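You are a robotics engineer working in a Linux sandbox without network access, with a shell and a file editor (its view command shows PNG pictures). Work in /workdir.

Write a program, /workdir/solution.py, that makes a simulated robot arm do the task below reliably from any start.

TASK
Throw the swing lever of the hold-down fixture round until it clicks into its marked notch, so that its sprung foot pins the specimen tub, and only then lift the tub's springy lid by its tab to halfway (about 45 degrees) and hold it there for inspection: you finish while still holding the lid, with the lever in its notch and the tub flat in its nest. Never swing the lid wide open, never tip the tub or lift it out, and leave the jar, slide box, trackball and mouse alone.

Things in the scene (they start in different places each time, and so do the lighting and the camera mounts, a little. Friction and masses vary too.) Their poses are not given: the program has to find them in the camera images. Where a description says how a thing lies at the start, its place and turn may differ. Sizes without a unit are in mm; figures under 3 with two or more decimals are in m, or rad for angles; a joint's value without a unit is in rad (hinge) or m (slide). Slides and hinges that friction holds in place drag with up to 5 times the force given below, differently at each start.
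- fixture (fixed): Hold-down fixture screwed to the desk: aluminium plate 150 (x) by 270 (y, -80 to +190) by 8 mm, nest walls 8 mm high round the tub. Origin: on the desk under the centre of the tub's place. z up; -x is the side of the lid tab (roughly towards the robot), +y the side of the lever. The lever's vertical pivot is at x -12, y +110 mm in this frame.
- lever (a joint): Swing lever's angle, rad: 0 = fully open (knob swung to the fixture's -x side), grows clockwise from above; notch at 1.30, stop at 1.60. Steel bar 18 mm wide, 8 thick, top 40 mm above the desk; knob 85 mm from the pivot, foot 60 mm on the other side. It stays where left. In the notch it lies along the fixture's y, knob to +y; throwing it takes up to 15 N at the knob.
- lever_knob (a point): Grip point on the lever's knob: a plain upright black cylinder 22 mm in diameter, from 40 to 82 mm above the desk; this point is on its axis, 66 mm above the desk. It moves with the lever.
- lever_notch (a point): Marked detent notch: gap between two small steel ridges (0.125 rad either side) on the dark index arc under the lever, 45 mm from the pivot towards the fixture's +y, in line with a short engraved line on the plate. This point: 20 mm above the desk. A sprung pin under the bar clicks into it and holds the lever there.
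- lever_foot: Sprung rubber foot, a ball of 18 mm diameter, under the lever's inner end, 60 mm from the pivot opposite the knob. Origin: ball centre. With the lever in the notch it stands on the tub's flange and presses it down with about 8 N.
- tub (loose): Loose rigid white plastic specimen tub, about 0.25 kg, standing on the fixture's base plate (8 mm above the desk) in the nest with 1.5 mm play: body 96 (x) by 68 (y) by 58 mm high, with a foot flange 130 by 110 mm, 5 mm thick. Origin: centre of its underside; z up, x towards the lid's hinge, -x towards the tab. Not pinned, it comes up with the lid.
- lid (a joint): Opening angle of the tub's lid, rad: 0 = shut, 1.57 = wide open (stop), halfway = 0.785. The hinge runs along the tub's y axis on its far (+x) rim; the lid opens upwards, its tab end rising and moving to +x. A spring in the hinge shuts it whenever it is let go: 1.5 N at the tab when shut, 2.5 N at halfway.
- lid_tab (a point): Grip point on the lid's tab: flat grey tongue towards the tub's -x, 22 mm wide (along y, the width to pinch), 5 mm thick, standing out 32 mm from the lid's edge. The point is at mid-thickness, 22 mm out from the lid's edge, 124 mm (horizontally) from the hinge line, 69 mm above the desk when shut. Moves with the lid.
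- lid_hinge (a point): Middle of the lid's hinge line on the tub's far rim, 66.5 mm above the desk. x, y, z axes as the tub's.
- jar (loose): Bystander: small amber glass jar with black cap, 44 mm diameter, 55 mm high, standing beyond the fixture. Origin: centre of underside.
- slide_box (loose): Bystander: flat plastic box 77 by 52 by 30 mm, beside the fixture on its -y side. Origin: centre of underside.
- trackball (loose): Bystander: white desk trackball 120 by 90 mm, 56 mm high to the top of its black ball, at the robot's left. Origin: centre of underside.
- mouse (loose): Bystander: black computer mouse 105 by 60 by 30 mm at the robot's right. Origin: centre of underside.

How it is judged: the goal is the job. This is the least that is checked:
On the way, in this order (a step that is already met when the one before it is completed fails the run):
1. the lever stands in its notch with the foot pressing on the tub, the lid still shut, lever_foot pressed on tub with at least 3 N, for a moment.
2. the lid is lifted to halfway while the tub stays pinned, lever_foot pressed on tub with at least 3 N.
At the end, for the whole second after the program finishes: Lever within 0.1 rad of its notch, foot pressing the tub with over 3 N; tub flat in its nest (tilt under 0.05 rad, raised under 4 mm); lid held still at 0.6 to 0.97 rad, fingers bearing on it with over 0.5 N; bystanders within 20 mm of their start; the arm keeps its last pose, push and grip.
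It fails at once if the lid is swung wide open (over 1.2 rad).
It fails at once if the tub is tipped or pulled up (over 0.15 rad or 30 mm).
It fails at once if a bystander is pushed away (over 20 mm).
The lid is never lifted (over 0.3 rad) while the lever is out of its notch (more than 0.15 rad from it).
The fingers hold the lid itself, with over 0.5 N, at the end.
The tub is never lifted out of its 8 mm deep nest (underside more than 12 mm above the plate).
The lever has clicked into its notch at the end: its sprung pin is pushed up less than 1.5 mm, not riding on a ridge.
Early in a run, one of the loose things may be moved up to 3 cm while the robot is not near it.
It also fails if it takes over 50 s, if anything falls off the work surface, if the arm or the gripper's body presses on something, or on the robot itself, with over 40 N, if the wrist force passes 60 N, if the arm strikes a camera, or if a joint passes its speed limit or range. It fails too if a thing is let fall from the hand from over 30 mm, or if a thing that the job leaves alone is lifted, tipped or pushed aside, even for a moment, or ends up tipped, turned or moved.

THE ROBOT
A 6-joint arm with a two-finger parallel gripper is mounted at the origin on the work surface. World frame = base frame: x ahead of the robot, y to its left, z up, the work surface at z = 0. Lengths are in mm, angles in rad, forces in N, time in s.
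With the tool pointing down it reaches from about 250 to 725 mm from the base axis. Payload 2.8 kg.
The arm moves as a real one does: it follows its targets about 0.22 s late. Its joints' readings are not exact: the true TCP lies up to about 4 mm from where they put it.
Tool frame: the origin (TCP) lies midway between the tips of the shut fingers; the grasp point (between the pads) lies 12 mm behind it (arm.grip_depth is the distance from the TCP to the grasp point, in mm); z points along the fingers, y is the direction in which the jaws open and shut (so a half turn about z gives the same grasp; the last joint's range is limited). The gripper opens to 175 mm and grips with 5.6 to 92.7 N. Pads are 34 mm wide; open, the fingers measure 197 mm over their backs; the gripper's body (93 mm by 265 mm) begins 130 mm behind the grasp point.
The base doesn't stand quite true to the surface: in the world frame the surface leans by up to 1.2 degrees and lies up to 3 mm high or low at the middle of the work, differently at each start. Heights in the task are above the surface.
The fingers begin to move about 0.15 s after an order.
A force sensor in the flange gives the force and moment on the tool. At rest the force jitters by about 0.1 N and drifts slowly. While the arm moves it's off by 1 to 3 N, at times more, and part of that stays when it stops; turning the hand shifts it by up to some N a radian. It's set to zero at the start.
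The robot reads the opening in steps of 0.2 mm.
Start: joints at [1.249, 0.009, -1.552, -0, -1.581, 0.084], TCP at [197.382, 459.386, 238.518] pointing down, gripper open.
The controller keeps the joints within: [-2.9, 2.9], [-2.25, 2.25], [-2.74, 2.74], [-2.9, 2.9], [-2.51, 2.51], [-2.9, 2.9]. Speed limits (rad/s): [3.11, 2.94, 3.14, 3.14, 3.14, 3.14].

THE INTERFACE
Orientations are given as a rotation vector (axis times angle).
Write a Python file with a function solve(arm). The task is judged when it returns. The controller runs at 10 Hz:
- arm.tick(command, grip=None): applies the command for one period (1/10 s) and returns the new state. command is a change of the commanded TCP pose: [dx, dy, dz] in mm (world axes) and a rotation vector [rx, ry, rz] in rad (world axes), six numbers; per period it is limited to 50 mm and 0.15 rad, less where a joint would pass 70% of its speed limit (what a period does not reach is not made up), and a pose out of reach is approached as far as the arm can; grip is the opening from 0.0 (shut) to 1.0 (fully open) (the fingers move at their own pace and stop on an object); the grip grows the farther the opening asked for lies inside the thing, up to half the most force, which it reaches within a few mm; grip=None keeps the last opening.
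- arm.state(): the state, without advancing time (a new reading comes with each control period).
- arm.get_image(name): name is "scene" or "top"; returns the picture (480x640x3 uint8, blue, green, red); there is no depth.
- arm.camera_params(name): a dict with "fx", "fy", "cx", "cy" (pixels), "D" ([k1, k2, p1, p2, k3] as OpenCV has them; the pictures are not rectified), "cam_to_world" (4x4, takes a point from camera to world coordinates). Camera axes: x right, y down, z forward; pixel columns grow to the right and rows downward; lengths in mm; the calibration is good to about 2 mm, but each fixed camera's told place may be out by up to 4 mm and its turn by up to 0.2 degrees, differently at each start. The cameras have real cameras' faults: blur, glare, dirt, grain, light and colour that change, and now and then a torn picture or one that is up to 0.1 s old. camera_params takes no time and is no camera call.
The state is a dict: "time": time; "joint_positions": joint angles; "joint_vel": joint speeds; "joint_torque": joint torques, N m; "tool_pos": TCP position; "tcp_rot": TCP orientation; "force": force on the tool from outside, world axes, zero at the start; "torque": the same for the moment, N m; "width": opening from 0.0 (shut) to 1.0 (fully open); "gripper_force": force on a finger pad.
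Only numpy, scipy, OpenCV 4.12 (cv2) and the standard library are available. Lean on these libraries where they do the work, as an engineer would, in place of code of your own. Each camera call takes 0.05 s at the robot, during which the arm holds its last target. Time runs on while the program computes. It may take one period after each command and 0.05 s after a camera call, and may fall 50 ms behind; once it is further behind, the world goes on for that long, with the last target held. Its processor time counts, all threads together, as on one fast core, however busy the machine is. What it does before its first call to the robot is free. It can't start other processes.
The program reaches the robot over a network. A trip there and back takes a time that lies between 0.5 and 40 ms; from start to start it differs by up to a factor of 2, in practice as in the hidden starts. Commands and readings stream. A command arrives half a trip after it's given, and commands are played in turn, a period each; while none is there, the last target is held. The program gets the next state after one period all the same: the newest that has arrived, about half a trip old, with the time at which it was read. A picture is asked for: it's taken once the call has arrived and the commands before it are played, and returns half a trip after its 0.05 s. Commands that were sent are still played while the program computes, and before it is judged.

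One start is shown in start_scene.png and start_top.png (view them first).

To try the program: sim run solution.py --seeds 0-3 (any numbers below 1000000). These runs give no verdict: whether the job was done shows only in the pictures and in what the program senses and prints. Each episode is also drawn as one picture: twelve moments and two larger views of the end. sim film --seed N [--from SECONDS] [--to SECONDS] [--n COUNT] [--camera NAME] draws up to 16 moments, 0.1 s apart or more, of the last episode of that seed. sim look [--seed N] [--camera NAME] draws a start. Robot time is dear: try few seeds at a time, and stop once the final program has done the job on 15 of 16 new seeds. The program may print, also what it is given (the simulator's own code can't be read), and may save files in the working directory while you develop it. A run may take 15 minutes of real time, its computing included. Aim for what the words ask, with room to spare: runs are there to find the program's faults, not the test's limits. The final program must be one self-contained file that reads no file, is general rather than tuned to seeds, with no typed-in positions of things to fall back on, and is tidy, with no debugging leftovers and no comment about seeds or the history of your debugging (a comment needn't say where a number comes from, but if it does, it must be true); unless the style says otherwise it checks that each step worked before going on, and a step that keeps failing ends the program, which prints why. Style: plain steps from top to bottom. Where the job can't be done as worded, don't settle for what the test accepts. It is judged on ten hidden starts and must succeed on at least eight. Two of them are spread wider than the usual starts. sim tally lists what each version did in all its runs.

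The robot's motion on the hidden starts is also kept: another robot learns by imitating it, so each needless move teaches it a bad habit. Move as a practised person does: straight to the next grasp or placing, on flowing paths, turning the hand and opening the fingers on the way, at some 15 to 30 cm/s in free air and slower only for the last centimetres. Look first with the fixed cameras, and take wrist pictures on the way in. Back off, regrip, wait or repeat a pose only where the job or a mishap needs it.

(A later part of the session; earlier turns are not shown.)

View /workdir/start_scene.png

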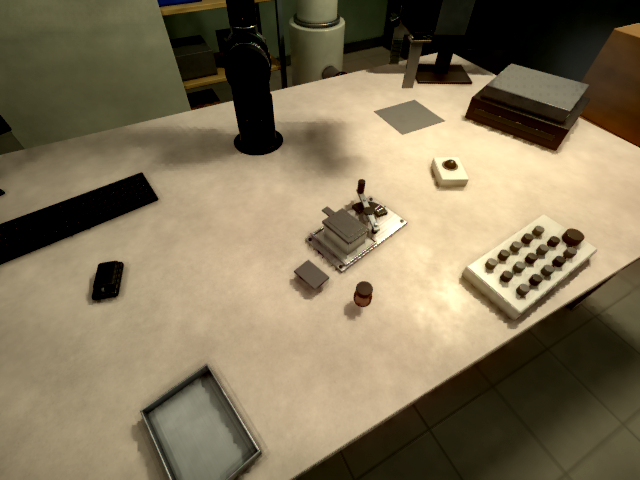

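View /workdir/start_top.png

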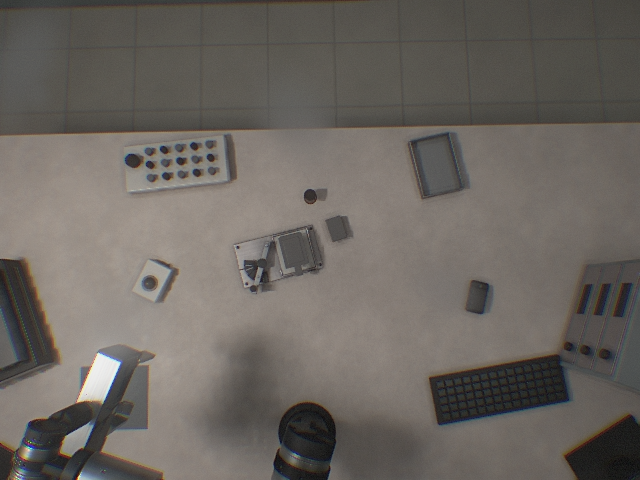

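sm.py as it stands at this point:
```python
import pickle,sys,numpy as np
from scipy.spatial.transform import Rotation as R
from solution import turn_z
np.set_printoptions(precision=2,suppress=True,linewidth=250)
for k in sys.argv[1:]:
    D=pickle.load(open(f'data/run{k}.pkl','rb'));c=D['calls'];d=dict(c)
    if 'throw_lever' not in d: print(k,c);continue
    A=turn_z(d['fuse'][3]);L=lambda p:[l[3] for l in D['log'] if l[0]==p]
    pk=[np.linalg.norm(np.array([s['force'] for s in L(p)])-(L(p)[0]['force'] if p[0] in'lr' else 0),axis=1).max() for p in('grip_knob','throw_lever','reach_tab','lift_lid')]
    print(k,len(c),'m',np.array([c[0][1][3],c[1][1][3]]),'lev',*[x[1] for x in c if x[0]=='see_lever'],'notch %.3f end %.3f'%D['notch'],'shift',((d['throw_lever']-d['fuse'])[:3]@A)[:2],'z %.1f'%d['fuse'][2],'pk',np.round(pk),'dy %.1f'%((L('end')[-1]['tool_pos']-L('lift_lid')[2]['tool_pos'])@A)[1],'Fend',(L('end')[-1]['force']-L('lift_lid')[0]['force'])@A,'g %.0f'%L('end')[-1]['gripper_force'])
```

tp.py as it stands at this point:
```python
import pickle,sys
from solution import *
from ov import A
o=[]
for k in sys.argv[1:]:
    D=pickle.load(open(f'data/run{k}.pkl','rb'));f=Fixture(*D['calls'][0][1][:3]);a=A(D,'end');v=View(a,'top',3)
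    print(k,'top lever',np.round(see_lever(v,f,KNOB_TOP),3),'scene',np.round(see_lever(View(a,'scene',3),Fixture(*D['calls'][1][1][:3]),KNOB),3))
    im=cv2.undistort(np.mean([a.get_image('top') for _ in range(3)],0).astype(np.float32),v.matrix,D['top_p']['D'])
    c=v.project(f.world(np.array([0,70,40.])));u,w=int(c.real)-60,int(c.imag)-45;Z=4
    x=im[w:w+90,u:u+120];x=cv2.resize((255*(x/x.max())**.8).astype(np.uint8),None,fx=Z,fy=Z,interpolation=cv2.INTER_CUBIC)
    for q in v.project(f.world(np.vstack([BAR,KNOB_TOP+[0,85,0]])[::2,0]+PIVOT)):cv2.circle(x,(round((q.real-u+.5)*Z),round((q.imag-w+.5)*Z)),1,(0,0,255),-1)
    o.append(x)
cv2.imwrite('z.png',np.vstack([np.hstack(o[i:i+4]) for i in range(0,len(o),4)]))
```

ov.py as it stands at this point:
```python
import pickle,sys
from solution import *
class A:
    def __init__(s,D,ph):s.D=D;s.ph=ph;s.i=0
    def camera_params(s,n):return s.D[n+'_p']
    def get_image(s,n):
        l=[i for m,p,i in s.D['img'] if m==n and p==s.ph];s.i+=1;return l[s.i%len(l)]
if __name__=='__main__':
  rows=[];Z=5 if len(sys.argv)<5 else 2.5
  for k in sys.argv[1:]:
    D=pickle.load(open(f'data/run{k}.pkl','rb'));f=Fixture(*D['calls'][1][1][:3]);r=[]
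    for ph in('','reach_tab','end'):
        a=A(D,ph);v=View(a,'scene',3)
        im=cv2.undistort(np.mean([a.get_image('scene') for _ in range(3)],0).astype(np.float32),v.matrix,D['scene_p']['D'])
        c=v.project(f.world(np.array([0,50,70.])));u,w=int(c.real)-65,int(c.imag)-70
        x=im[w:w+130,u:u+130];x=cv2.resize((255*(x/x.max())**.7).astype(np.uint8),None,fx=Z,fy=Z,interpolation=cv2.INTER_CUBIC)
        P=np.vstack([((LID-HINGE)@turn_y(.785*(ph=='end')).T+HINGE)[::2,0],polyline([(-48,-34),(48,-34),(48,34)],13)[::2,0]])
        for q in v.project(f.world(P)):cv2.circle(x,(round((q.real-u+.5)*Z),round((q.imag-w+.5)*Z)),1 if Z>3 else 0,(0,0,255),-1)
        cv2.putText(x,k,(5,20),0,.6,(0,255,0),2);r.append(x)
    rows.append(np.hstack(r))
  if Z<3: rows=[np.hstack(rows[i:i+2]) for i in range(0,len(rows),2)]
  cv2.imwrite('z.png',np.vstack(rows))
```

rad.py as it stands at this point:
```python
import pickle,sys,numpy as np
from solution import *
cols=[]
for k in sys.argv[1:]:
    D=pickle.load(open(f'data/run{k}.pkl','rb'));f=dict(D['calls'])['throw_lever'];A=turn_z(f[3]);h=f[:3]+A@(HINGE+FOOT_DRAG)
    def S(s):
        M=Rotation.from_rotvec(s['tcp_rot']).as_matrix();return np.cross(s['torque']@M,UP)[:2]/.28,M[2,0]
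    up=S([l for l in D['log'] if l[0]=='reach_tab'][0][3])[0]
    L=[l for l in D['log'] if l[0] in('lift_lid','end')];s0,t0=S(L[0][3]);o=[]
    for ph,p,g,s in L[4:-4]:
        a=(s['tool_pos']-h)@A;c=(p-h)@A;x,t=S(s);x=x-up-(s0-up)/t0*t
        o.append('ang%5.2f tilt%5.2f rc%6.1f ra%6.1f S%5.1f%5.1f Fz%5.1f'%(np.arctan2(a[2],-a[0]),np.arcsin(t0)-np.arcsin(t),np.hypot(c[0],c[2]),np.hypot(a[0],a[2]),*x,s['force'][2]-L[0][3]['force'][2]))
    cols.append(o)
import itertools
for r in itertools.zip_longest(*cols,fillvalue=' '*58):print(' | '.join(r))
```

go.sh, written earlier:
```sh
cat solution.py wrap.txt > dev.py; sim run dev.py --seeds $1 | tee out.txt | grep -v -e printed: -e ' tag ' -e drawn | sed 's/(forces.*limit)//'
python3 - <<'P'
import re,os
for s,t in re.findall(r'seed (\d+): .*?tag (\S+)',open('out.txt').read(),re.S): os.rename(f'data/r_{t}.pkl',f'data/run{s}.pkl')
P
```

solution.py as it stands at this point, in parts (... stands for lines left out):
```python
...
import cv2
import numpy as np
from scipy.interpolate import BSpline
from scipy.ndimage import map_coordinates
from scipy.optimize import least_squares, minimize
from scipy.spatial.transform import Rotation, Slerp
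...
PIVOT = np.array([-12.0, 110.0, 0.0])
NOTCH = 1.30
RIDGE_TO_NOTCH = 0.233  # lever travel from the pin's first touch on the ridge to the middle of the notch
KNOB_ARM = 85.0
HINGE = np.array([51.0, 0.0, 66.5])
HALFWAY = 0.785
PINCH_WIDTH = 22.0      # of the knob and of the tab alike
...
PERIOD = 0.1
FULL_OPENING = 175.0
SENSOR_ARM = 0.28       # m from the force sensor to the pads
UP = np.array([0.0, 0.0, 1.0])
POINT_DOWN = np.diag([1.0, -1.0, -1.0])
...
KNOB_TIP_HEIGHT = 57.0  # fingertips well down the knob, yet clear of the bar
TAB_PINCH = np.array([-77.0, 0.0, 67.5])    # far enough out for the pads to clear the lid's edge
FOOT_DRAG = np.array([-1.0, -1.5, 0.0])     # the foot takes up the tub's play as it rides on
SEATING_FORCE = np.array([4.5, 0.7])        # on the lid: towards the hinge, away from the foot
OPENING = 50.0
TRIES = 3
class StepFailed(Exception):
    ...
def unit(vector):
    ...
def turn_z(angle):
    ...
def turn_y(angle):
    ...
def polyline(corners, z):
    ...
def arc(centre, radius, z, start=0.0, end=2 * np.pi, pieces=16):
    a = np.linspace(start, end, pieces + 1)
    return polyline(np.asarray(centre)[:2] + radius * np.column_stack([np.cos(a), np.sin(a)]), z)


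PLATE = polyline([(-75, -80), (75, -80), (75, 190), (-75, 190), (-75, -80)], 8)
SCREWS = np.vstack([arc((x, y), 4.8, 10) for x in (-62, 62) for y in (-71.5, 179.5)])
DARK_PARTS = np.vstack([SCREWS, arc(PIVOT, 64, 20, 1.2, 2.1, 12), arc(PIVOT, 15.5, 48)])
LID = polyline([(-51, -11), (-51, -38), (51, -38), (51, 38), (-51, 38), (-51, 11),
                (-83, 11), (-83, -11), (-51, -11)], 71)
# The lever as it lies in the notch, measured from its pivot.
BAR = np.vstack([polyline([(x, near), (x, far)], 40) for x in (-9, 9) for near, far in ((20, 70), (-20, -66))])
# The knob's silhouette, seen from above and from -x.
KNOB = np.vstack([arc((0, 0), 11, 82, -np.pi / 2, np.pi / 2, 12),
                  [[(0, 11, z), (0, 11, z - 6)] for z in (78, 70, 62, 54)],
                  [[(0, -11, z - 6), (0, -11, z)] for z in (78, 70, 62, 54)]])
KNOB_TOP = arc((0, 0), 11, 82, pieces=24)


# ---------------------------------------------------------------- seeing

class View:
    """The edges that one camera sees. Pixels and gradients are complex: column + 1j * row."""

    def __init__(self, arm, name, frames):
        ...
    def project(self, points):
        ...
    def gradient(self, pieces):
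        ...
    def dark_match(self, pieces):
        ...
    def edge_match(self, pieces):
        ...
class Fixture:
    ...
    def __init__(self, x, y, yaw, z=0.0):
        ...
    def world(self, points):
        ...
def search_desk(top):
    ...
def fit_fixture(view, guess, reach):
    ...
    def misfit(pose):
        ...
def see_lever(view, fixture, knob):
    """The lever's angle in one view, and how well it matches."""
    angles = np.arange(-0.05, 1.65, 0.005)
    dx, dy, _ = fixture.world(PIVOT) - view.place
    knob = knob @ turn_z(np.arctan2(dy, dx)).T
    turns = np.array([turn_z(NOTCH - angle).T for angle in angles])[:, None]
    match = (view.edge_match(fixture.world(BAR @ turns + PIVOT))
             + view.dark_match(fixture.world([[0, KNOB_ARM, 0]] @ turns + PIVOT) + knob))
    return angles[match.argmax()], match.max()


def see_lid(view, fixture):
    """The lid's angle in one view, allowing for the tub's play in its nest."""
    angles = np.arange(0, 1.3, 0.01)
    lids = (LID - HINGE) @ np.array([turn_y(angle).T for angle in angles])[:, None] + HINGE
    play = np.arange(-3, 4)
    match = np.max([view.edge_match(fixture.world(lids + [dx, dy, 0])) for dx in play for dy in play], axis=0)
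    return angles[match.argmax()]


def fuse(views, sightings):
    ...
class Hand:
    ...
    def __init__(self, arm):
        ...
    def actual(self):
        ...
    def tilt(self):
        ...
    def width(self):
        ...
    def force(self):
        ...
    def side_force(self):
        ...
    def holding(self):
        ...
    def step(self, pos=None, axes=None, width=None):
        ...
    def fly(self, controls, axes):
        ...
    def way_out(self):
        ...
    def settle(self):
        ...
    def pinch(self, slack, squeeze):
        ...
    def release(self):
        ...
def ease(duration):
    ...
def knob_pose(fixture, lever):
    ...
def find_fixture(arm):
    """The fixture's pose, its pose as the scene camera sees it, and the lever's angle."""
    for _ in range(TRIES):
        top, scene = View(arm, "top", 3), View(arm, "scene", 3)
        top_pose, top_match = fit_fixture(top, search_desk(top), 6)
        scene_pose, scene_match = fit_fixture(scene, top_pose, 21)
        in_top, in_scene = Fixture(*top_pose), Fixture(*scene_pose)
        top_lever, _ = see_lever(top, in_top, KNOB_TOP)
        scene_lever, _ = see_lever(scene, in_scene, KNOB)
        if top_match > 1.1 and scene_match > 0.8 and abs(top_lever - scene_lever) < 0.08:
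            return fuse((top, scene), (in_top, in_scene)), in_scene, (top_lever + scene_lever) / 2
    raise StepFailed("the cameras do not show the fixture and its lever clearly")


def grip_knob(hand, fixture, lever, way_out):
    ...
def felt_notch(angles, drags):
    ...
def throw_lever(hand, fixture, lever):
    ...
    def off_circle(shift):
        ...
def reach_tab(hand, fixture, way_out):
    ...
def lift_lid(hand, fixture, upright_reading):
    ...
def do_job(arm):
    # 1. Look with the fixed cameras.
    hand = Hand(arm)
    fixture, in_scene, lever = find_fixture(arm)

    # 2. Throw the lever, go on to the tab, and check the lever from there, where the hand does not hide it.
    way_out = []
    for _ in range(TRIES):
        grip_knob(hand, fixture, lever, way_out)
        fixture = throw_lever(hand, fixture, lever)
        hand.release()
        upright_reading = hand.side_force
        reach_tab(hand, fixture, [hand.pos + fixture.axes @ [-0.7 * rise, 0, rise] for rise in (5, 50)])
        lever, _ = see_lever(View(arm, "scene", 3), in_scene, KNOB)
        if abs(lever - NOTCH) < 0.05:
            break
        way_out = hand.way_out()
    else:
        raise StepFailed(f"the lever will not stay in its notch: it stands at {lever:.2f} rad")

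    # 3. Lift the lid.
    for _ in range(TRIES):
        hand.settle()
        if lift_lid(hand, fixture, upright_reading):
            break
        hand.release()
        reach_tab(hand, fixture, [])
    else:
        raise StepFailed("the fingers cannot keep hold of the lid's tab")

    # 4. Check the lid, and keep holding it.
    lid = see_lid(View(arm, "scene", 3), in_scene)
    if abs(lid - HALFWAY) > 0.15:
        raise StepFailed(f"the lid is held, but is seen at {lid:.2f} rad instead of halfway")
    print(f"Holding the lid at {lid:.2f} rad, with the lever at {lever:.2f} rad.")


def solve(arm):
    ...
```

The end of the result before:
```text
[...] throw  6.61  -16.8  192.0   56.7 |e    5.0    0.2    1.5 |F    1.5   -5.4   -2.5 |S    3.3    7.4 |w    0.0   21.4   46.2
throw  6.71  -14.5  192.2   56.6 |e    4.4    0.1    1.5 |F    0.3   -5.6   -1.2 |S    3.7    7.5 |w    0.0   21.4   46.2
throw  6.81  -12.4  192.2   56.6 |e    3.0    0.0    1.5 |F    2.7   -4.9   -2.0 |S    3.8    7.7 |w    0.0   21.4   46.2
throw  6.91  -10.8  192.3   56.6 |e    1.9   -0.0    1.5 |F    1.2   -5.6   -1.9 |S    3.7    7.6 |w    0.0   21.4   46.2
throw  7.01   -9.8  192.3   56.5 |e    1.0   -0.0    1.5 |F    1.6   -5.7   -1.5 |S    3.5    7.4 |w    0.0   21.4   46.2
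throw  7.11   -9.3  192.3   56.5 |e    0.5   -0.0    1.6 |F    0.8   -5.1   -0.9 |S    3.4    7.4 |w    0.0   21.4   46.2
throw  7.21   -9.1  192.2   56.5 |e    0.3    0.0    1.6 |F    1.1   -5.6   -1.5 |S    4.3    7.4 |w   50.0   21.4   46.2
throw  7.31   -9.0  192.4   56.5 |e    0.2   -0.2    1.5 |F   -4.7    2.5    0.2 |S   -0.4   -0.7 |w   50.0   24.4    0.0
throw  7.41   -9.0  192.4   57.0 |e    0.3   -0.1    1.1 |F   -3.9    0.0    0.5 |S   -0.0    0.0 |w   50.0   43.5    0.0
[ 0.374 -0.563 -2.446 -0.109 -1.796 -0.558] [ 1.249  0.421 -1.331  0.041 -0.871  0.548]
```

```bash
cd /workdir; python3 - <<'E'
s=open('solution.py').read()
def rep(a,b):
    global s
    assert a in s,a
    s=s.replace(a,b)
rep('''"""The lever's angle in one view, and how well it matches."""''','''"""The lever's angle in one view."""''')
rep("return angles[match.argmax()], match.max()","return angles[match.argmax()]")
rep("top_lever, _ =","top_lever =")
rep("scene_lever, _ = see_lever(scene, in_scene, KNOB)","scene_lever = see_lever(scene, in_scene, KNOB) - SCENE_LEVER_BIAS")
rep('''lever, _ = see_lever(View(arm, "scene", 3), in_scene, KNOB)
        if abs(lever - NOTCH) < 0.05:''','''lever = see_lever(View(arm, "scene", 3), in_scene, KNOB) - SCENE_LEVER_BIAS
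        if abs(lever - NOTCH) < 0.045:''')
rep("KNOB_TOP = arc((0, 0), 11, 82, pieces=24)\n","KNOB_TOP = arc((0, 0), 11, 82, pieces=24)\nSCENE_LEVER_BIAS = 0.02     # the slanting view reads the lever this much higher than the top view\n")
open('solution.py','w').write(s)
E
sed -n '165,$p' solution.py; bash go.sh 100-103; python3 sm.py 100 101 102 103; python3 tp.py 100 101 102 103; python3 ov.py 100 101 102 103
```

View /workdir/z.png

```text
    shifts = np.arange(-reach, reach + 1, 3)
    start = min((guess + [dx, dy, turn] for dx in shifts for dy in shifts for turn in (-0.02, 0, 0.02)), key=misfit)
    simplex = start + np.vstack([np.zeros(3), np.diag([1.5, 1.5, 0.01])])
    best = minimize(misfit, start, method="Nelder-Mead", options={"initial_simplex": simplex, "xatol": 0.02})
    return best.x, -best.fun


def see_lever(view, fixture, knob):
    """The lever's angle in one view."""
    angles = np.arange(-0.05, 1.65, 0.005)
    dx, dy, _ = fixture.world(PIVOT) - view.place
    knob = knob @ turn_z(np.arctan2(dy, dx)).T
    turns = np.array([turn_z(NOTCH - angle).T for angle in angles])[:, None]
    match = (view.edge_match(fixture.world(BAR @ turns + PIVOT))
             + view.dark_match(fixture.world([[0, KNOB_ARM, 0]] @ turns + PIVOT) + knob))
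    return angles[match.argmax()]


def see_lid(view, fixture):
    """The lid's angle in one view, allowing for the tub's play in its nest."""
    angles = np.arange(0, 1.3, 0.01)
    lids = (LID - HINGE) @ np.array([turn_y(angle).T for angle in angles])[:, None] + HINGE
    play = np.arange(-3, 4)
    match = np.max([view.edge_match(fixture.world(lids + [dx, dy, 0])) for dx in play for dy in play], axis=0)
    return angles[match.argmax()]


def fuse(views, sightings):
    """One pose from the cameras' lines of sight and the desk's nominal height, turned as the first sees it."""
    rows, values = [UP[None]], [[0.0]]
    for view, fixture in zip(views, sightings):
        ray = unit(fixture.origin - view.place)
        rows.append(np.eye(3) - np.outer(ray, ray))
        values.append(rows[-1] @ fixture.origin)
    x, y, z = np.linalg.lstsq(np.vstack(rows), np.hstack(values), rcond=None)[0]
    return Fixture(x, y, sightings[0].yaw, z)


# ---------------------------------------------------------------- moving

class Hand:
    """Keeps the commanded pose (pos, axes) and the latest readings."""

    def __init__(self, arm):
        self.arm, self.state = arm, arm.state()
        self.pos = self.actual
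        self.axes = Rotation.from_rotvec(self.state["tcp_rot"]).as_matrix()

    @property
    def actual(self):
        return np.array(self.state["tool_pos"])

    @property
    def tilt(self):
        """Sine of the hand's lean about its jaw axis."""
        return Rotation.from_rotvec(self.state["tcp_rot"]).as_matrix()[2, 0]

    @property
    def width(self):
        return self.state["width"] * FULL_OPENING

    @property
    def force(self):
        return np.array(self.state["force"])

    @property
    def side_force(self):
        """Force across the fingers in tool axes, taken from the moment, which drifts less than the force."""
        return np.cross(np.asarray(self.state["torque"]) @ self.axes, UP)[:2] / SENSOR_ARM

    @property
    def holding(self):
        return abs(self.width - PINCH_WIDTH) < 1.5 and self.state["gripper_force"] > 10

    def step(self, pos=None, axes=None, width=None):
        pos = self.pos if pos is None else pos
        axes = self.axes if axes is None else axes
        command = np.r_[pos - self.pos, Rotation.from_matrix(axes @ self.axes.T).as_rotvec()]
        self.state = self.arm.tick(command, None if width is None else width / FULL_OPENING)
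        self.pos, self.axes = pos, axes
        if np.linalg.norm(self.force) > 45:
            self.arm.tick(np.r_[self.actual - self.pos, 0, 0, 0])
            raise StepFailed("the hand met a force of over 45 N")

    def fly(self, controls, axes):
        """Sweep to the last control point with rounded corners, turning and setting the fingers on the way."""
        knots = np.r_[0, 0, np.linspace(0, 1, len(controls)), 1, 1]
        curve = BSpline(knots, np.array([self.pos, *controls]), 2)
        turn = Slerp([0, 1], Rotation.from_matrix([self.axes, axes]))
        grid = np.linspace(0, 1, 200)
        run = np.r_[0, np.cumsum(np.linalg.norm(np.diff(curve(grid), axis=0), axis=1))]
        for share in ease(0.4 + run[-1] / 210):
            self.step(curve(np.interp(share * run[-1], run, grid)), turn(share).as_matrix(), OPENING)

    def way_out(self):
        """Control points that draw the fingers straight back from whatever lies between them."""
        return [self.pos - back * self.axes[:, 2] for back in (10, 55)]

    def settle(self):
        """Let the arm catch up with its target."""
        for _ in range(5):
            self.step()
            if np.linalg.norm(self.actual - self.pos) < 2.5:
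                return

    def pinch(self, slack, squeeze):
        """Close the last `slack` mm gradually, giving way to the finger that touches first. True if it holds."""
        free = self.side_force
        width, shut = PINCH_WIDTH + slack, PINCH_WIDTH - squeeze
        for _ in range(35):
            push = (self.side_force - free)[1]
            width = max(width - np.interp(abs(push), [0.5, 9], [2.2, 0.4]), shut)
            self.step(self.pos + self.axes[:, 1] * np.clip(0.07 * push, -1.2, 1.2), width=width)
            if width == shut and self.holding:
                return True
        return False

    def release(self):
        for _ in range(8):
            self.step(width=OPENING)
            if self.width > PINCH_WIDTH + 8:
                return
        raise StepFailed("the fingers do not open")


def ease(duration):
    """Share of a move done after each period, starting and ending gently."""
    t = np.linspace(0, 1, int(np.ceil(duration / PERIOD)) + 1)[1:]
    return t * t * (3 - 2 * t)


def knob_pose(fixture, lever):
    """The hand on the knob, jaws along the bar."""
    axes = fixture.axes @ turn_z(NOTCH - lever)
    return fixture.world(PIVOT) + axes @ [0, KNOB_ARM, KNOB_TIP_HEIGHT], axes @ POINT_DOWN


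# ---------------------------------------------------------------- the steps

def find_fixture(arm):
    """The fixture's pose, its pose as the scene camera sees it, and the lever's angle."""
    for _ in range(TRIES):
        top, scene = View(arm, "top", 3), View(arm, "scene", 3)
        top_pose, top_match = fit_fixture(top, search_desk(top), 6)
        scene_pose, scene_match = fit_fixture(scene, top_pose, 21)
        in_top, in_scene = Fixture(*top_pose), Fixture(*scene_pose)
        top_lever = see_lever(top, in_top, KNOB_TOP)
        scene_lever = see_lever(scene, in_scene, KNOB) - SCENE_LEVER_BIAS
        if top_match > 1.1 and scene_match > 0.8 and abs(top_lever - scene_lever) < 0.08:
            return fuse((top, scene), (in_top, in_scene)), in_scene, (top_lever + scene_lever) / 2
    raise StepFailed("the cameras do not show the fixture and its lever clearly")


def grip_knob(hand, fixture, lever, way_out):
    pos, axes = knob_pose(fixture, lever)
    hand.fly([*way_out, pos + 85 * UP, pos + 10 * UP, pos], axes)
    hand.settle()
    for _ in range(TRIES):
        if hand.pinch(slack=19, squeeze=3):
            return
        hand.release()
    raise StepFailed("the fingers do not find the knob")


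def felt_notch(angles, drags):
    """The notch's angle, from the jump in drag where the pin met the first ridge; nominal if none was felt."""
    between = (angles[1:] + angles[:-1]) / 2
    jumps = np.maximum(np.diff(drags) - 0.6, 0) * (np.abs(between + RIDGE_TO_NOTCH - NOTCH) < 0.06)
    return np.average(between, weights=jumps) + RIDGE_TO_NOTCH if jumps.sum() > 1.5 else NOTCH


def throw_lever(hand, fixture, lever):
    """Swing the held knob into the notch. Returns the fixture's pose as the arm has felt it.

    The lever is much stiffer than the arm, so the hand's readings lie on the knob's
    true circle, whose centre corrects the errors of the cameras and of the arm.
    """
    seen_pivot, height = fixture.world(PIVOT)[:2], hand.actual[2]
    trail, drags, strides = [], [], [0.0]
    sense = np.sign(NOTCH - lever)

    def off_circle(shift):
        return np.r_[np.linalg.norm(trail - (seen_pivot + shift), axis=1) - KNOB_ARM, 0.05 * shift]

    for _ in range(80):
        trail.append(hand.actual[:2])
        drags.append(hand.state["torque"][2] * 1000 / KNOB_ARM - hand.side_force[0])
        shift = least_squares(off_circle, np.zeros(2)).x
        felt = Fixture(*(fixture.origin[:2] + shift), fixture.yaw, fixture.origin[2])
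        x, y = ((trail - (seen_pivot + shift)) @ fixture.axes[:2, :2]).T
        bearings = NOTCH + np.arctan2(x, y)
        angles = lever + bearings - bearings[0]
        to_go = sense * (felt_notch(angles, drags) - angles[-1])
        if to_go < 0.006:
            return felt
        if sum(strides) - sense * (angles[-1] - lever) > 0.35 or not hand.holding:
            break
        # The arm runs two periods late and yields under load, so steer by what is really left to go.
        unordered = to_go - sum(strides[-2:])
        strides.append(min(strides[-1] + 0.02, np.interp(unordered, [0, 0.05, 0.28, 0.48], [0, 0.026, 0.026, 0.09])))
        pos, axes = knob_pose(felt, bearings[0] + sense * sum(strides))
        height += 0.015 * hand.force[2]     # follow the desk's slope
        hand.step(np.r_[pos[:2], height], axes)
    raise StepFailed("the lever does not follow the hand to its notch")


def reach_tab(hand, fixture, way_out):
    """Put the open fingers astride the tab, leaning back to leave room for the lid's turn."""
    lean = np.interp(np.linalg.norm(fixture.origin), [450, 700], [0.3, 0.6])
    axes = fixture.axes @ turn_y(-lean) @ POINT_DOWN
    pos = fixture.world(TAB_PINCH + FOOT_DRAG) + hand.arm.grip_depth * axes[:, 2]
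    hand.fly([*way_out, pos - 65 * axes[:, 2], pos - 15 * axes[:, 2], pos], axes)


def lift_lid(hand, fixture, upright_reading):
    """Pinch the tab and turn it about the hinge to halfway. True if it is still held there."""
    # The sensor's zero shifts with the hand's tilt: scale the shift seen between upright and here.
    drift = (hand.side_force - upright_reading) / hand.tilt
    if not hand.pinch(slack=9, squeeze=1):
        return False
    hinge = fixture.world(HINGE + FOOT_DRAG)
    spoke, grip_axes = (hand.pos - hinge) @ fixture.axes, fixture.axes.T @ hand.axes
    steady = 0
    for share in np.r_[ease(2.4), np.ones(20)]:
        # Bear lightly towards the hinge and away from the foot, which keeps the tub seated.
        along, across = hand.side_force - upright_reading - drift * hand.tilt + SEATING_FORCE
        steady = steady + 1 if share == 1 and abs(along) < 2.5 else 0
        if steady > 5:
            break
        spoke += np.clip([0.04 * along, -0.04 * across, 0], -0.4, 0.4)
        lid_axes = fixture.axes @ turn_y(share * HALFWAY)
        hand.step(hinge + lid_axes @ spoke, lid_axes @ grip_axes)
        if not hand.holding:
            return False
    return True


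def do_job(arm):
    # 1. Look with the fixed cameras.
    hand = Hand(arm)
    fixture, in_scene, lever = find_fixture(arm)

    # 2. Throw the lever, go on to the tab, and check the lever from there, where the hand does not hide it.
    way_out = []
    for _ in range(TRIES):
        grip_knob(hand, fixture, lever, way_out)
        fixture = throw_lever(hand, fixture, lever)
        hand.release()
        upright_reading = hand.side_force
        reach_tab(hand, fixture, [hand.pos + fixture.axes @ [-0.7 * rise, 0, rise] for rise in (5, 50)])
        lever = see_lever(View(arm, "scene", 3), in_scene, KNOB) - SCENE_LEVER_BIAS
        if abs(lever - NOTCH) < 0.045:
            break
        way_out = hand.way_out()
    else:
        raise StepFailed(f"the lever will not stay in its notch: it stands at {lever:.2f} rad")

    # 3. Lift the lid.
    for _ in range(TRIES):
        hand.settle()
        if lift_lid(hand, fixture, upright_reading):
            break
        hand.release()
        reach_tab(hand, fixture, [])
    else:
        raise StepFailed("the fingers cannot keep hold of the lid's tab")

    # 4. Check the lid, and keep holding it.
    lid = see_lid(View(arm, "scene", 3), in_scene)
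    if abs(lid - HALFWAY) > 0.15:
        raise StepFailed(f"the lid is held, but is seen at {lid:.2f} rad instead of halfway")
    print(f"Holding the lid at {lid:.2f} rad, with the lever at {lever:.2f} rad.")


def solve(arm):
    try:
        do_job(arm)
    except StepFailed as why:
        print(f"Stopped: {why}.")
seed 100: ran (18.84 s, 0.69 s of it while the program computed)
  peaks : {'wrist_N': 25.26, 'joint_speed': 0.27}
    Holding the lid at 0.77 rad, with the lever at 1.29 rad.
seed 101: ran (17.27 s, 0.72 s of it while the program computed)
  peaks : {'wrist_N': 22.56, 'joint_speed': 0.29}
    Holding the lid at 0.77 rad, with the lever at 1.31 rad.
seed 102: ran (17.87 s, 0.65 s of it while the program computed)
  peaks : {'wrist_N': 25.44, 'joint_speed': 0.28}
    Holding the lid at 0.77 rad, with the lever at 1.28 rad.
seed 103: ran (17.58 s, 0.72 s of it while the program computed)
  peaks : {'wrist_N': 18.73, 'joint_speed': 0.32}
    Holding the lid at 0.76 rad, with the lever at 1.29 rad.
4 run
100 8 m [1.97 1.81] lev [0.31] [0.32] [1.31] notch 1.306 end 1.305 shift [-0.09  6.84] z 0.1 pk [26. 20.  3.  8.] dy -0.4 Fend [-6.34  1.38  3.75] g 28
101 8 m [1.95 1.77] lev [0.4] [0.41] [1.33] notch 1.296 end 1.293 shift [-2.04  3.5 ] z -0.4 pk [21. 17.  4.  7.] dy 0.2 Fend [-6.73 -0.59 -0.67] g 28
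102 8 m [2.11 1.34] lev [0.41] [0.43] [1.3] notch 1.277 end 1.274 shift [-1.5   1.96] z 0.6 pk [25. 21.  3.  5.] dy -0.7 Fend [-5.36 -1.21  2.01] g 28
103 8 m [2.2  1.38] lev [0.31] [0.3] [1.31] notch 1.300 end 1.300 shift [-0.3   2.14] z -1.5 pk [16. 19.  3.  9.] dy -0.2 Fend [-3.55 -1.33 -1.  ] g 28
100 top lever 1.3 scene 1.315
101 top lever 1.285 scene 1.335
102 top lever 1.29 scene 1.295
103 top lever 1.29 scene 1.31
```

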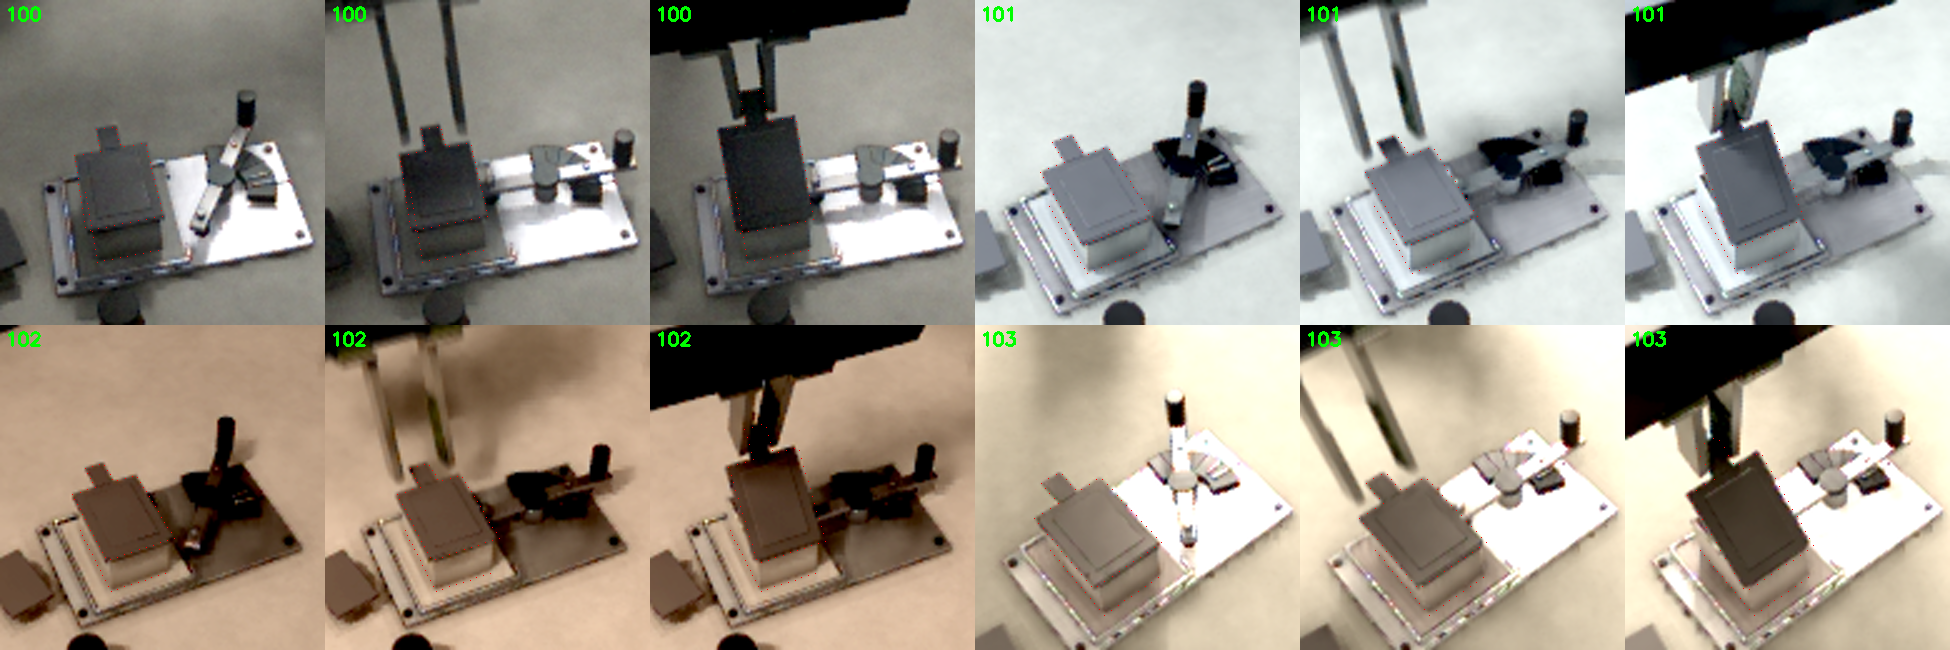

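```bash
cd /workdir; sed -i 's/if top_match > 1.1 and scene_match > 0.8 and/if top_match + scene_match > 2 and/' solution.py
cat solution.py > e4.py; cat >> e4.py <<'E'

_t,_l,_fn,_n=throw_lever,lift_lid,felt_notch,[0,0]
def throw_lever(h,f,l):
    global felt_notch
    _n[0]+=1;felt_notch=(lambda a,d:1.2) if _n[0]==1 else _fn
    r=_t(h,f,l);print('throw from',l,r.origin,h.state['time']);return r
def lift_lid(h,f,u):
    _n[1]+=1;print('lift',h.state['time'])
    if _n[1]==1: h.pinch(9,1);return False
    return _l(h,f,u)
E
sim run e4.py --seeds 4-4
```

```text
seed 4: ran (25.81 s, 0.71 s of it while the program computed)
  peaks (forces smoothed over 0.04 s; joint_speed as a share of its limit): {'wrist_N': 20.5, 'joint_speed': 0.27}
  printed:
    throw from 0.3824999999999998 [ 561.11981233 -139.56344498    0.85977986] 8.0
    throw from 1.2049999999999994 [ 561.0407204  -139.66200604    0.85977986] 14.5
    lift 17.1
    lift 19.2
    Holding the lid at 0.75 rad, with the lever at 1.30 rad.
seed 4 drawn, picture: /workdir/pics/film_38_4.png
1 run
```

```bash
cd /workdir; md5sum solution.py; bash go.sh 200-205; S=$(seq 200 205); python3 sm.py $S; python3 tp.py $S 200 200 | head -6; python3 ov.py $S
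```

View /workdir/z.png

```text
41a18de910921ea91be3a39b98b62f0a  solution.py
seed 200: ran (18.03 s, 0.71 s of it while the program computed)
  peaks : {'wrist_N': 22.54, 'joint_speed': 0.29}
    Holding the lid at 0.68 rad, with the lever at 1.29 rad.
seed 201: ran (17.69 s, 0.72 s of it while the program computed)
  peaks : {'wrist_N': 23.16, 'joint_speed': 0.3}
    Holding the lid at 0.68 rad, with the lever at 1.29 rad.
seed 202: ran (17.13 s, 0.77 s of it while the program computed)
  peaks : {'wrist_N': 20.22, 'joint_speed': 0.29}
    Holding the lid at 0.82 rad, with the lever at 1.30 rad.
seed 203: ran (17.67 s, 0.73 s of it while the program computed)
  peaks : {'wrist_N': 17.26, 'joint_speed': 0.29}
    Holding the lid at 0.73 rad, with the lever at 1.29 rad.
seed 204: ran (17.0 s, 0.72 s of it while the program computed)
  peaks : {'wrist_N': 21.84, 'joint_speed': 0.28}
    Holding the lid at 0.81 rad, with the lever at 1.31 rad.
seed 205: ran (17.22 s, 0.7 s of it while the program computed)
  peaks : {'wrist_N': 14.13, 'joint_speed': 0.3}
    Stopped: the lid is held, but is seen at 0.54 rad instead of halfway.
6 run
200 8 m [2.04 1.77] lev [0.08] [0.08] [1.31] notch 1.298 end 1.295 shift [0.21 6.24] z -0.4 pk [22. 22.  3. 11.] dy -0.8 Fend [-6.51  1.43  1.29] g 28
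201 8 m [2.12 1.77] lev [0.36] [0.39] [1.31] notch 1.293 end 1.293 shift [-1.19  1.82] z -0.9 pk [24. 22.  3.  8.] dy -1.0 Fend [-4.47  0.17 -3.04] g 27
202 8 m [2.04 1.38] lev [0.12] [0.14] [1.32] notch 1.283 end 1.277 shift [-1.07  6.1 ] z -1.1 pk [21. 18.  3.  6.] dy -0.7 Fend [-1.95 -0.96 -3.03] g 28
203 8 m [1.99 1.78] lev [0.31] [0.32] [1.31] notch 1.271 end 1.266 shift [-0.07  1.72] z -1.4 pk [14. 17.  3. 14.] dy 0.5 Fend [-6.27 -2.18  3.13] g 28
204 8 m [1.94 1.43] lev [0.39] [0.42] [1.33] notch 1.288 end 1.287 shift [-3.18  5.18] z 1.2 pk [23. 21.  3.  8.] dy -1.1 Fend [-1.13  0.28 -6.81] g 28
205 8 m [2.21 1.96] lev [0.19] [0.21] [1.34] notch 1.291 end 1.289 shift [0.93 2.03] z 0.7 pk [ 3. 15.  3.  7.] dy -0.8 Fend [-3.15 -0.86 -0.63] g 28
200 top lever 1.275 scene 1.315
201 top lever 1.295 scene 1.315
202 top lever 1.29 scene 1.315
203 top lever 1.27 scene 1.315
204 top lever 1.295 scene 1.34
205 top lever 1.29 scene 1.345
```

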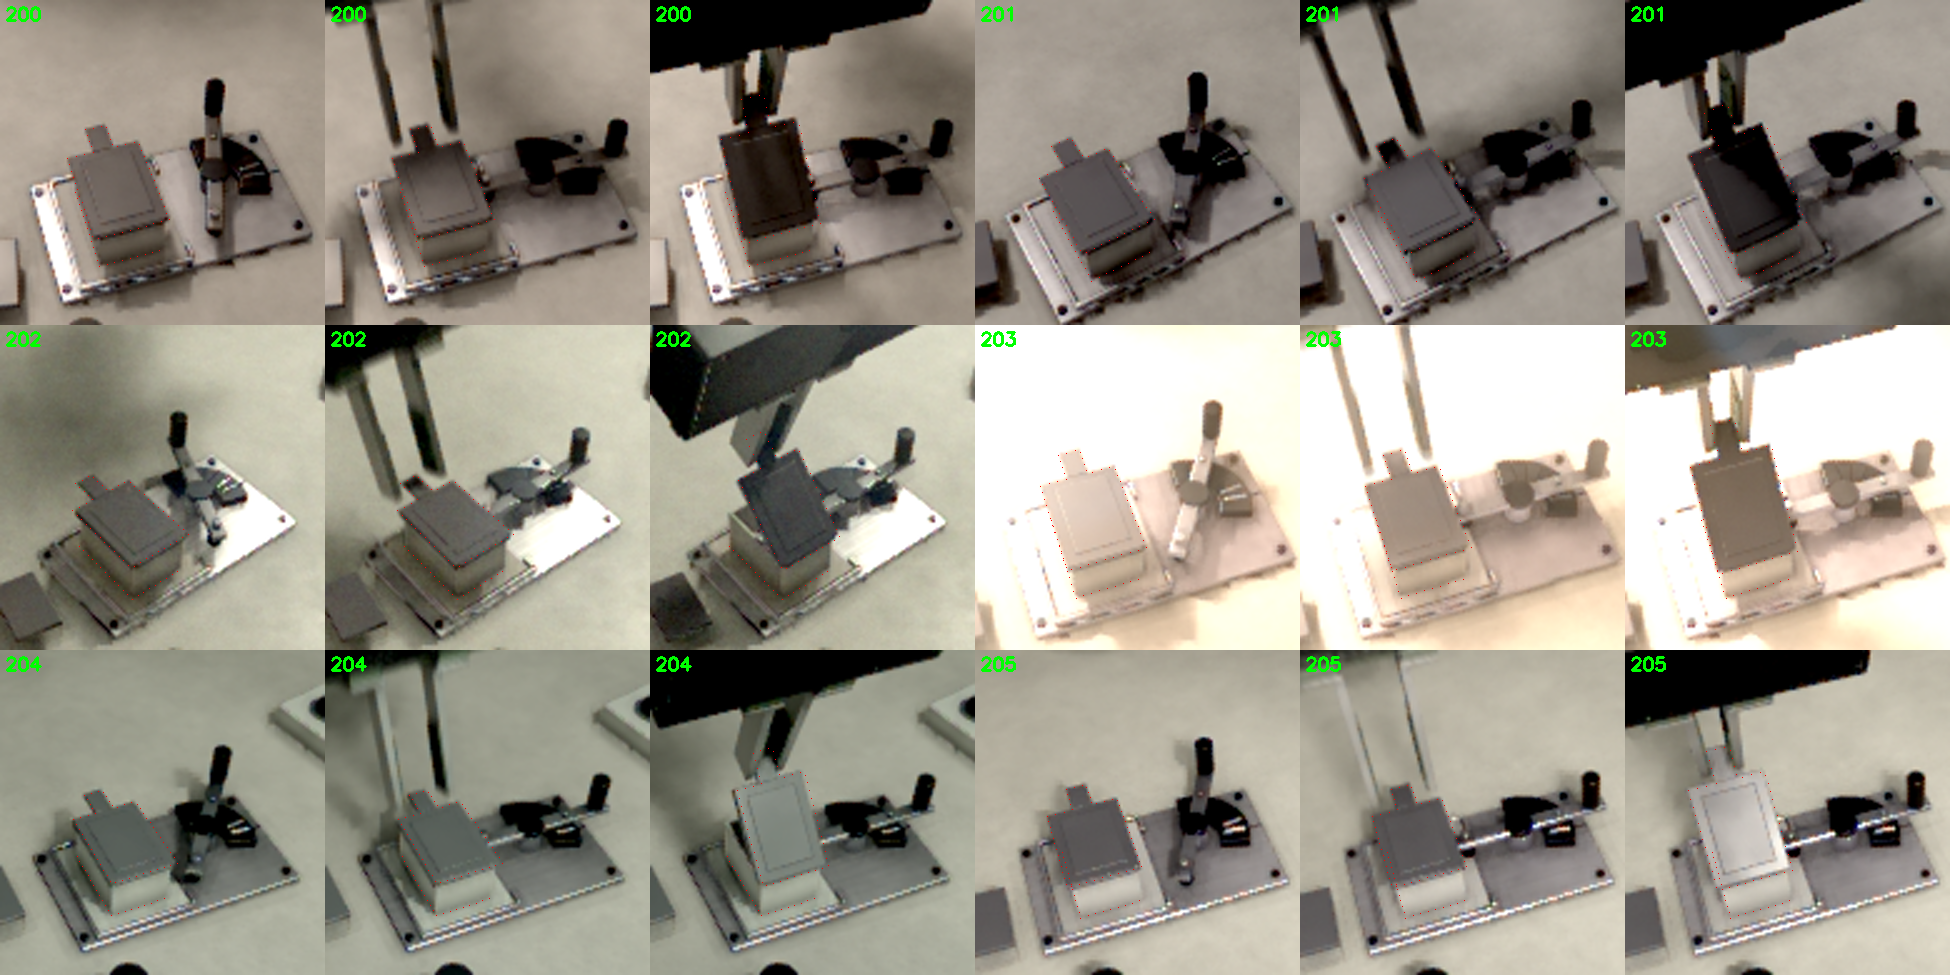

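```bash
cd /workdir; python3 ov.py 205 204; python3 rad.py 200 204 205 | tail -22
```

View /workdir/z.png

```text
ang 0.40 tilt 0.49 rc 122.0 ra 123.4 S -7.9 -0.7 Fz  2.7 | ang 0.40 tilt 0.48 rc 122.9 ra 123.4 S -5.3  0.4 Fz  0.1 | ang 0.40 tilt 0.48 rc 122.0 ra 122.8 S -3.3 -0.9 Fz  0.9
ang 0.45 tilt 0.53 rc 122.1 ra 123.4 S -8.0 -0.7 Fz  2.6 | ang 0.45 tilt 0.53 rc 122.9 ra 123.4 S -5.5  0.5 Fz  0.8 | ang 0.45 tilt 0.53 rc 121.9 ra 122.7 S -3.3 -1.0 Fz  1.1
ang 0.49 tilt 0.58 rc 122.2 ra 123.5 S -7.9 -0.6 Fz  3.8 | ang 0.49 tilt 0.57 rc 123.0 ra 123.4 S -5.4  0.7 Fz  1.4 | ang 0.49 tilt 0.58 rc 121.9 ra 122.6 S -3.4 -1.0 Fz  0.6
ang 0.54 tilt 0.62 rc 122.4 ra 123.6 S -8.0 -0.4 Fz  3.6 | ang 0.53 tilt 0.62 rc 123.0 ra 123.4 S -5.3  0.6 Fz  0.4 | ang 0.53 tilt 0.62 rc 121.8 ra 122.5 S -3.6 -1.1 Fz  1.7
ang 0.57 tilt 0.66 rc 122.5 ra 123.6 S -7.9 -0.6 Fz  3.5 | ang 0.57 tilt 0.65 rc 123.1 ra 123.4 S -5.3  0.7 Fz  0.1 | ang 0.57 tilt 0.66 rc 121.8 ra 122.4 S -3.7 -1.0 Fz  1.6
ang 0.61 tilt 0.70 rc 122.6 ra 123.7 S -7.7 -0.6 Fz  3.2 | ang 0.61 tilt 0.69 rc 123.1 ra 123.4 S -5.3  0.6 Fz  0.5 | ang 0.60 tilt 0.69 rc 121.7 ra 122.3 S -3.9 -1.1 Fz  2.7
ang 0.64 tilt 0.73 rc 122.8 ra 123.7 S -7.8 -0.7 Fz  3.7 | ang 0.64 tilt 0.72 rc 123.2 ra 123.4 S -5.4  0.5 Fz  0.9 | ang 0.63 tilt 0.72 rc 121.7 ra 122.3 S -4.0 -1.0 Fz  2.5
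ang 0.66 tilt 0.75 rc 122.9 ra 123.8 S -7.6 -0.7 Fz  3.8 | ang 0.66 tilt 0.75 rc 123.2 ra 123.4 S -5.5  0.3 Fz  1.0 | ang 0.66 tilt 0.75 rc 121.7 ra 122.2 S -4.3 -1.1 Fz  3.8
ang 0.68 tilt 0.77 rc 123.0 ra 123.8 S -7.6 -0.8 Fz  3.9 | ang 0.68 tilt 0.77 rc 123.3 ra 123.4 S -5.8  0.0 Fz  2.2 | ang 0.68 tilt 0.77 rc 121.7 ra 122.2 S -4.9 -1.2 Fz  3.6
ang 0.69 tilt 0.78 rc 123.1 ra 123.8 S -7.4 -0.8 Fz  3.7 | ang 0.69 tilt 0.78 rc 123.3 ra 123.5 S -5.6  0.1 Fz  1.8 | ang 0.69 tilt 0.78 rc 121.7 ra 122.1 S -5.3 -1.2 Fz  4.0
ang 0.70 tilt 0.79 rc 123.2 ra 123.8 S -6.4 -0.6 Fz  3.6 | ang 0.70 tilt 0.78 rc 123.4 ra 123.5 S -5.1  0.1 Fz  1.9 | ang 0.70 tilt 0.78 rc 121.7 ra 122.1 S -4.6 -0.9 Fz  2.2
ang 0.70 tilt 0.79 rc 123.3 ra 123.8 S -5.2 -0.5 Fz  2.4 | ang 0.70 tilt 0.79 rc 123.4 ra 123.4 S -4.3  0.1 Fz  0.2 | ang 0.71 tilt 0.78 rc 121.7 ra 122.0 S -3.8 -0.7 Fz -0.0
ang 0.71 tilt 0.79 rc 123.3 ra 123.8 S -4.9 -0.4 Fz  1.5 | ang 0.71 tilt 0.79 rc 123.5 ra 123.4 S -3.2  0.4 Fz -1.4 | ang 0.71 tilt 0.78 rc 121.6 ra 122.0 S -3.2 -0.6 Fz -0.7
ang 0.71 tilt 0.79 rc 123.3 ra 123.8 S -5.3 -0.4 Fz  1.5 | ang 0.71 tilt 0.79 rc 123.5 ra 123.4 S -1.0  0.6 Fz -3.9 | ang 0.71 tilt 0.79 rc 121.6 ra 122.0 S -3.2 -0.4 Fz -0.7
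ang 0.71 tilt 0.79 rc 123.3 ra 123.8 S -5.5 -0.5 Fz  1.7 | ang 0.71 tilt 0.79 rc 123.5 ra 123.4 S -0.7  0.5 Fz -4.3 | ang 0.71 tilt 0.79 rc 121.6 ra 122.0 S -3.2 -0.4 Fz -1.0
ang 0.71 tilt 0.79 rc 123.4 ra 123.8 S -4.9 -0.6 Fz  0.8 | ang 0.71 tilt 0.79 rc 123.5 ra 123.4 S -0.3  0.5 Fz -4.7 | ang 0.71 tilt 0.79 rc 121.6 ra 122.0 S -3.3 -0.4 Fz -0.8
ang 0.71 tilt 0.79 rc 123.4 ra 123.8 S -5.1 -1.1 Fz  1.3 | ang 0.71 tilt 0.79 rc 123.5 ra 123.4 S  0.0  0.4 Fz -5.2 | ang 0.71 tilt 0.79 rc 121.6 ra 122.0 S -3.2 -0.4 Fz -0.8
ang 0.71 tilt 0.79 rc 123.4 ra 123.8 S -5.1 -1.0 Fz  1.2 | ang 0.71 tilt 0.79 rc 123.5 ra 123.4 S  0.4  0.3 Fz -5.4 | ang 0.71 tilt 0.79 rc 121.6 ra 122.0 S -3.3 -0.4 Fz -0.5
ang 0.71 tilt 0.79 rc 123.4 ra 123.8 S -5.1 -1.1 Fz  1.3 | ang 0.71 tilt 0.79 rc 123.5 ra 123.4 S  0.7  0.2 Fz -5.7 | ang 0.71 tilt 0.79 rc 121.6 ra 122.0 S -3.3 -0.4 Fz -0.6
ang 0.71 tilt 0.79 rc 123.4 ra 123.8 S -5.1 -1.1 Fz  1.4 |                                                            |                                                           
ang 0.71 tilt 0.79 rc 123.4 ra 123.8 S -5.1 -1.1 Fz  1.5 |                                                            |                                                           
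ang 0.71 tilt 0.79 rc 123.4 ra 123.8 S -5.2 -1.1 Fz  1.2 |                                                            |
```

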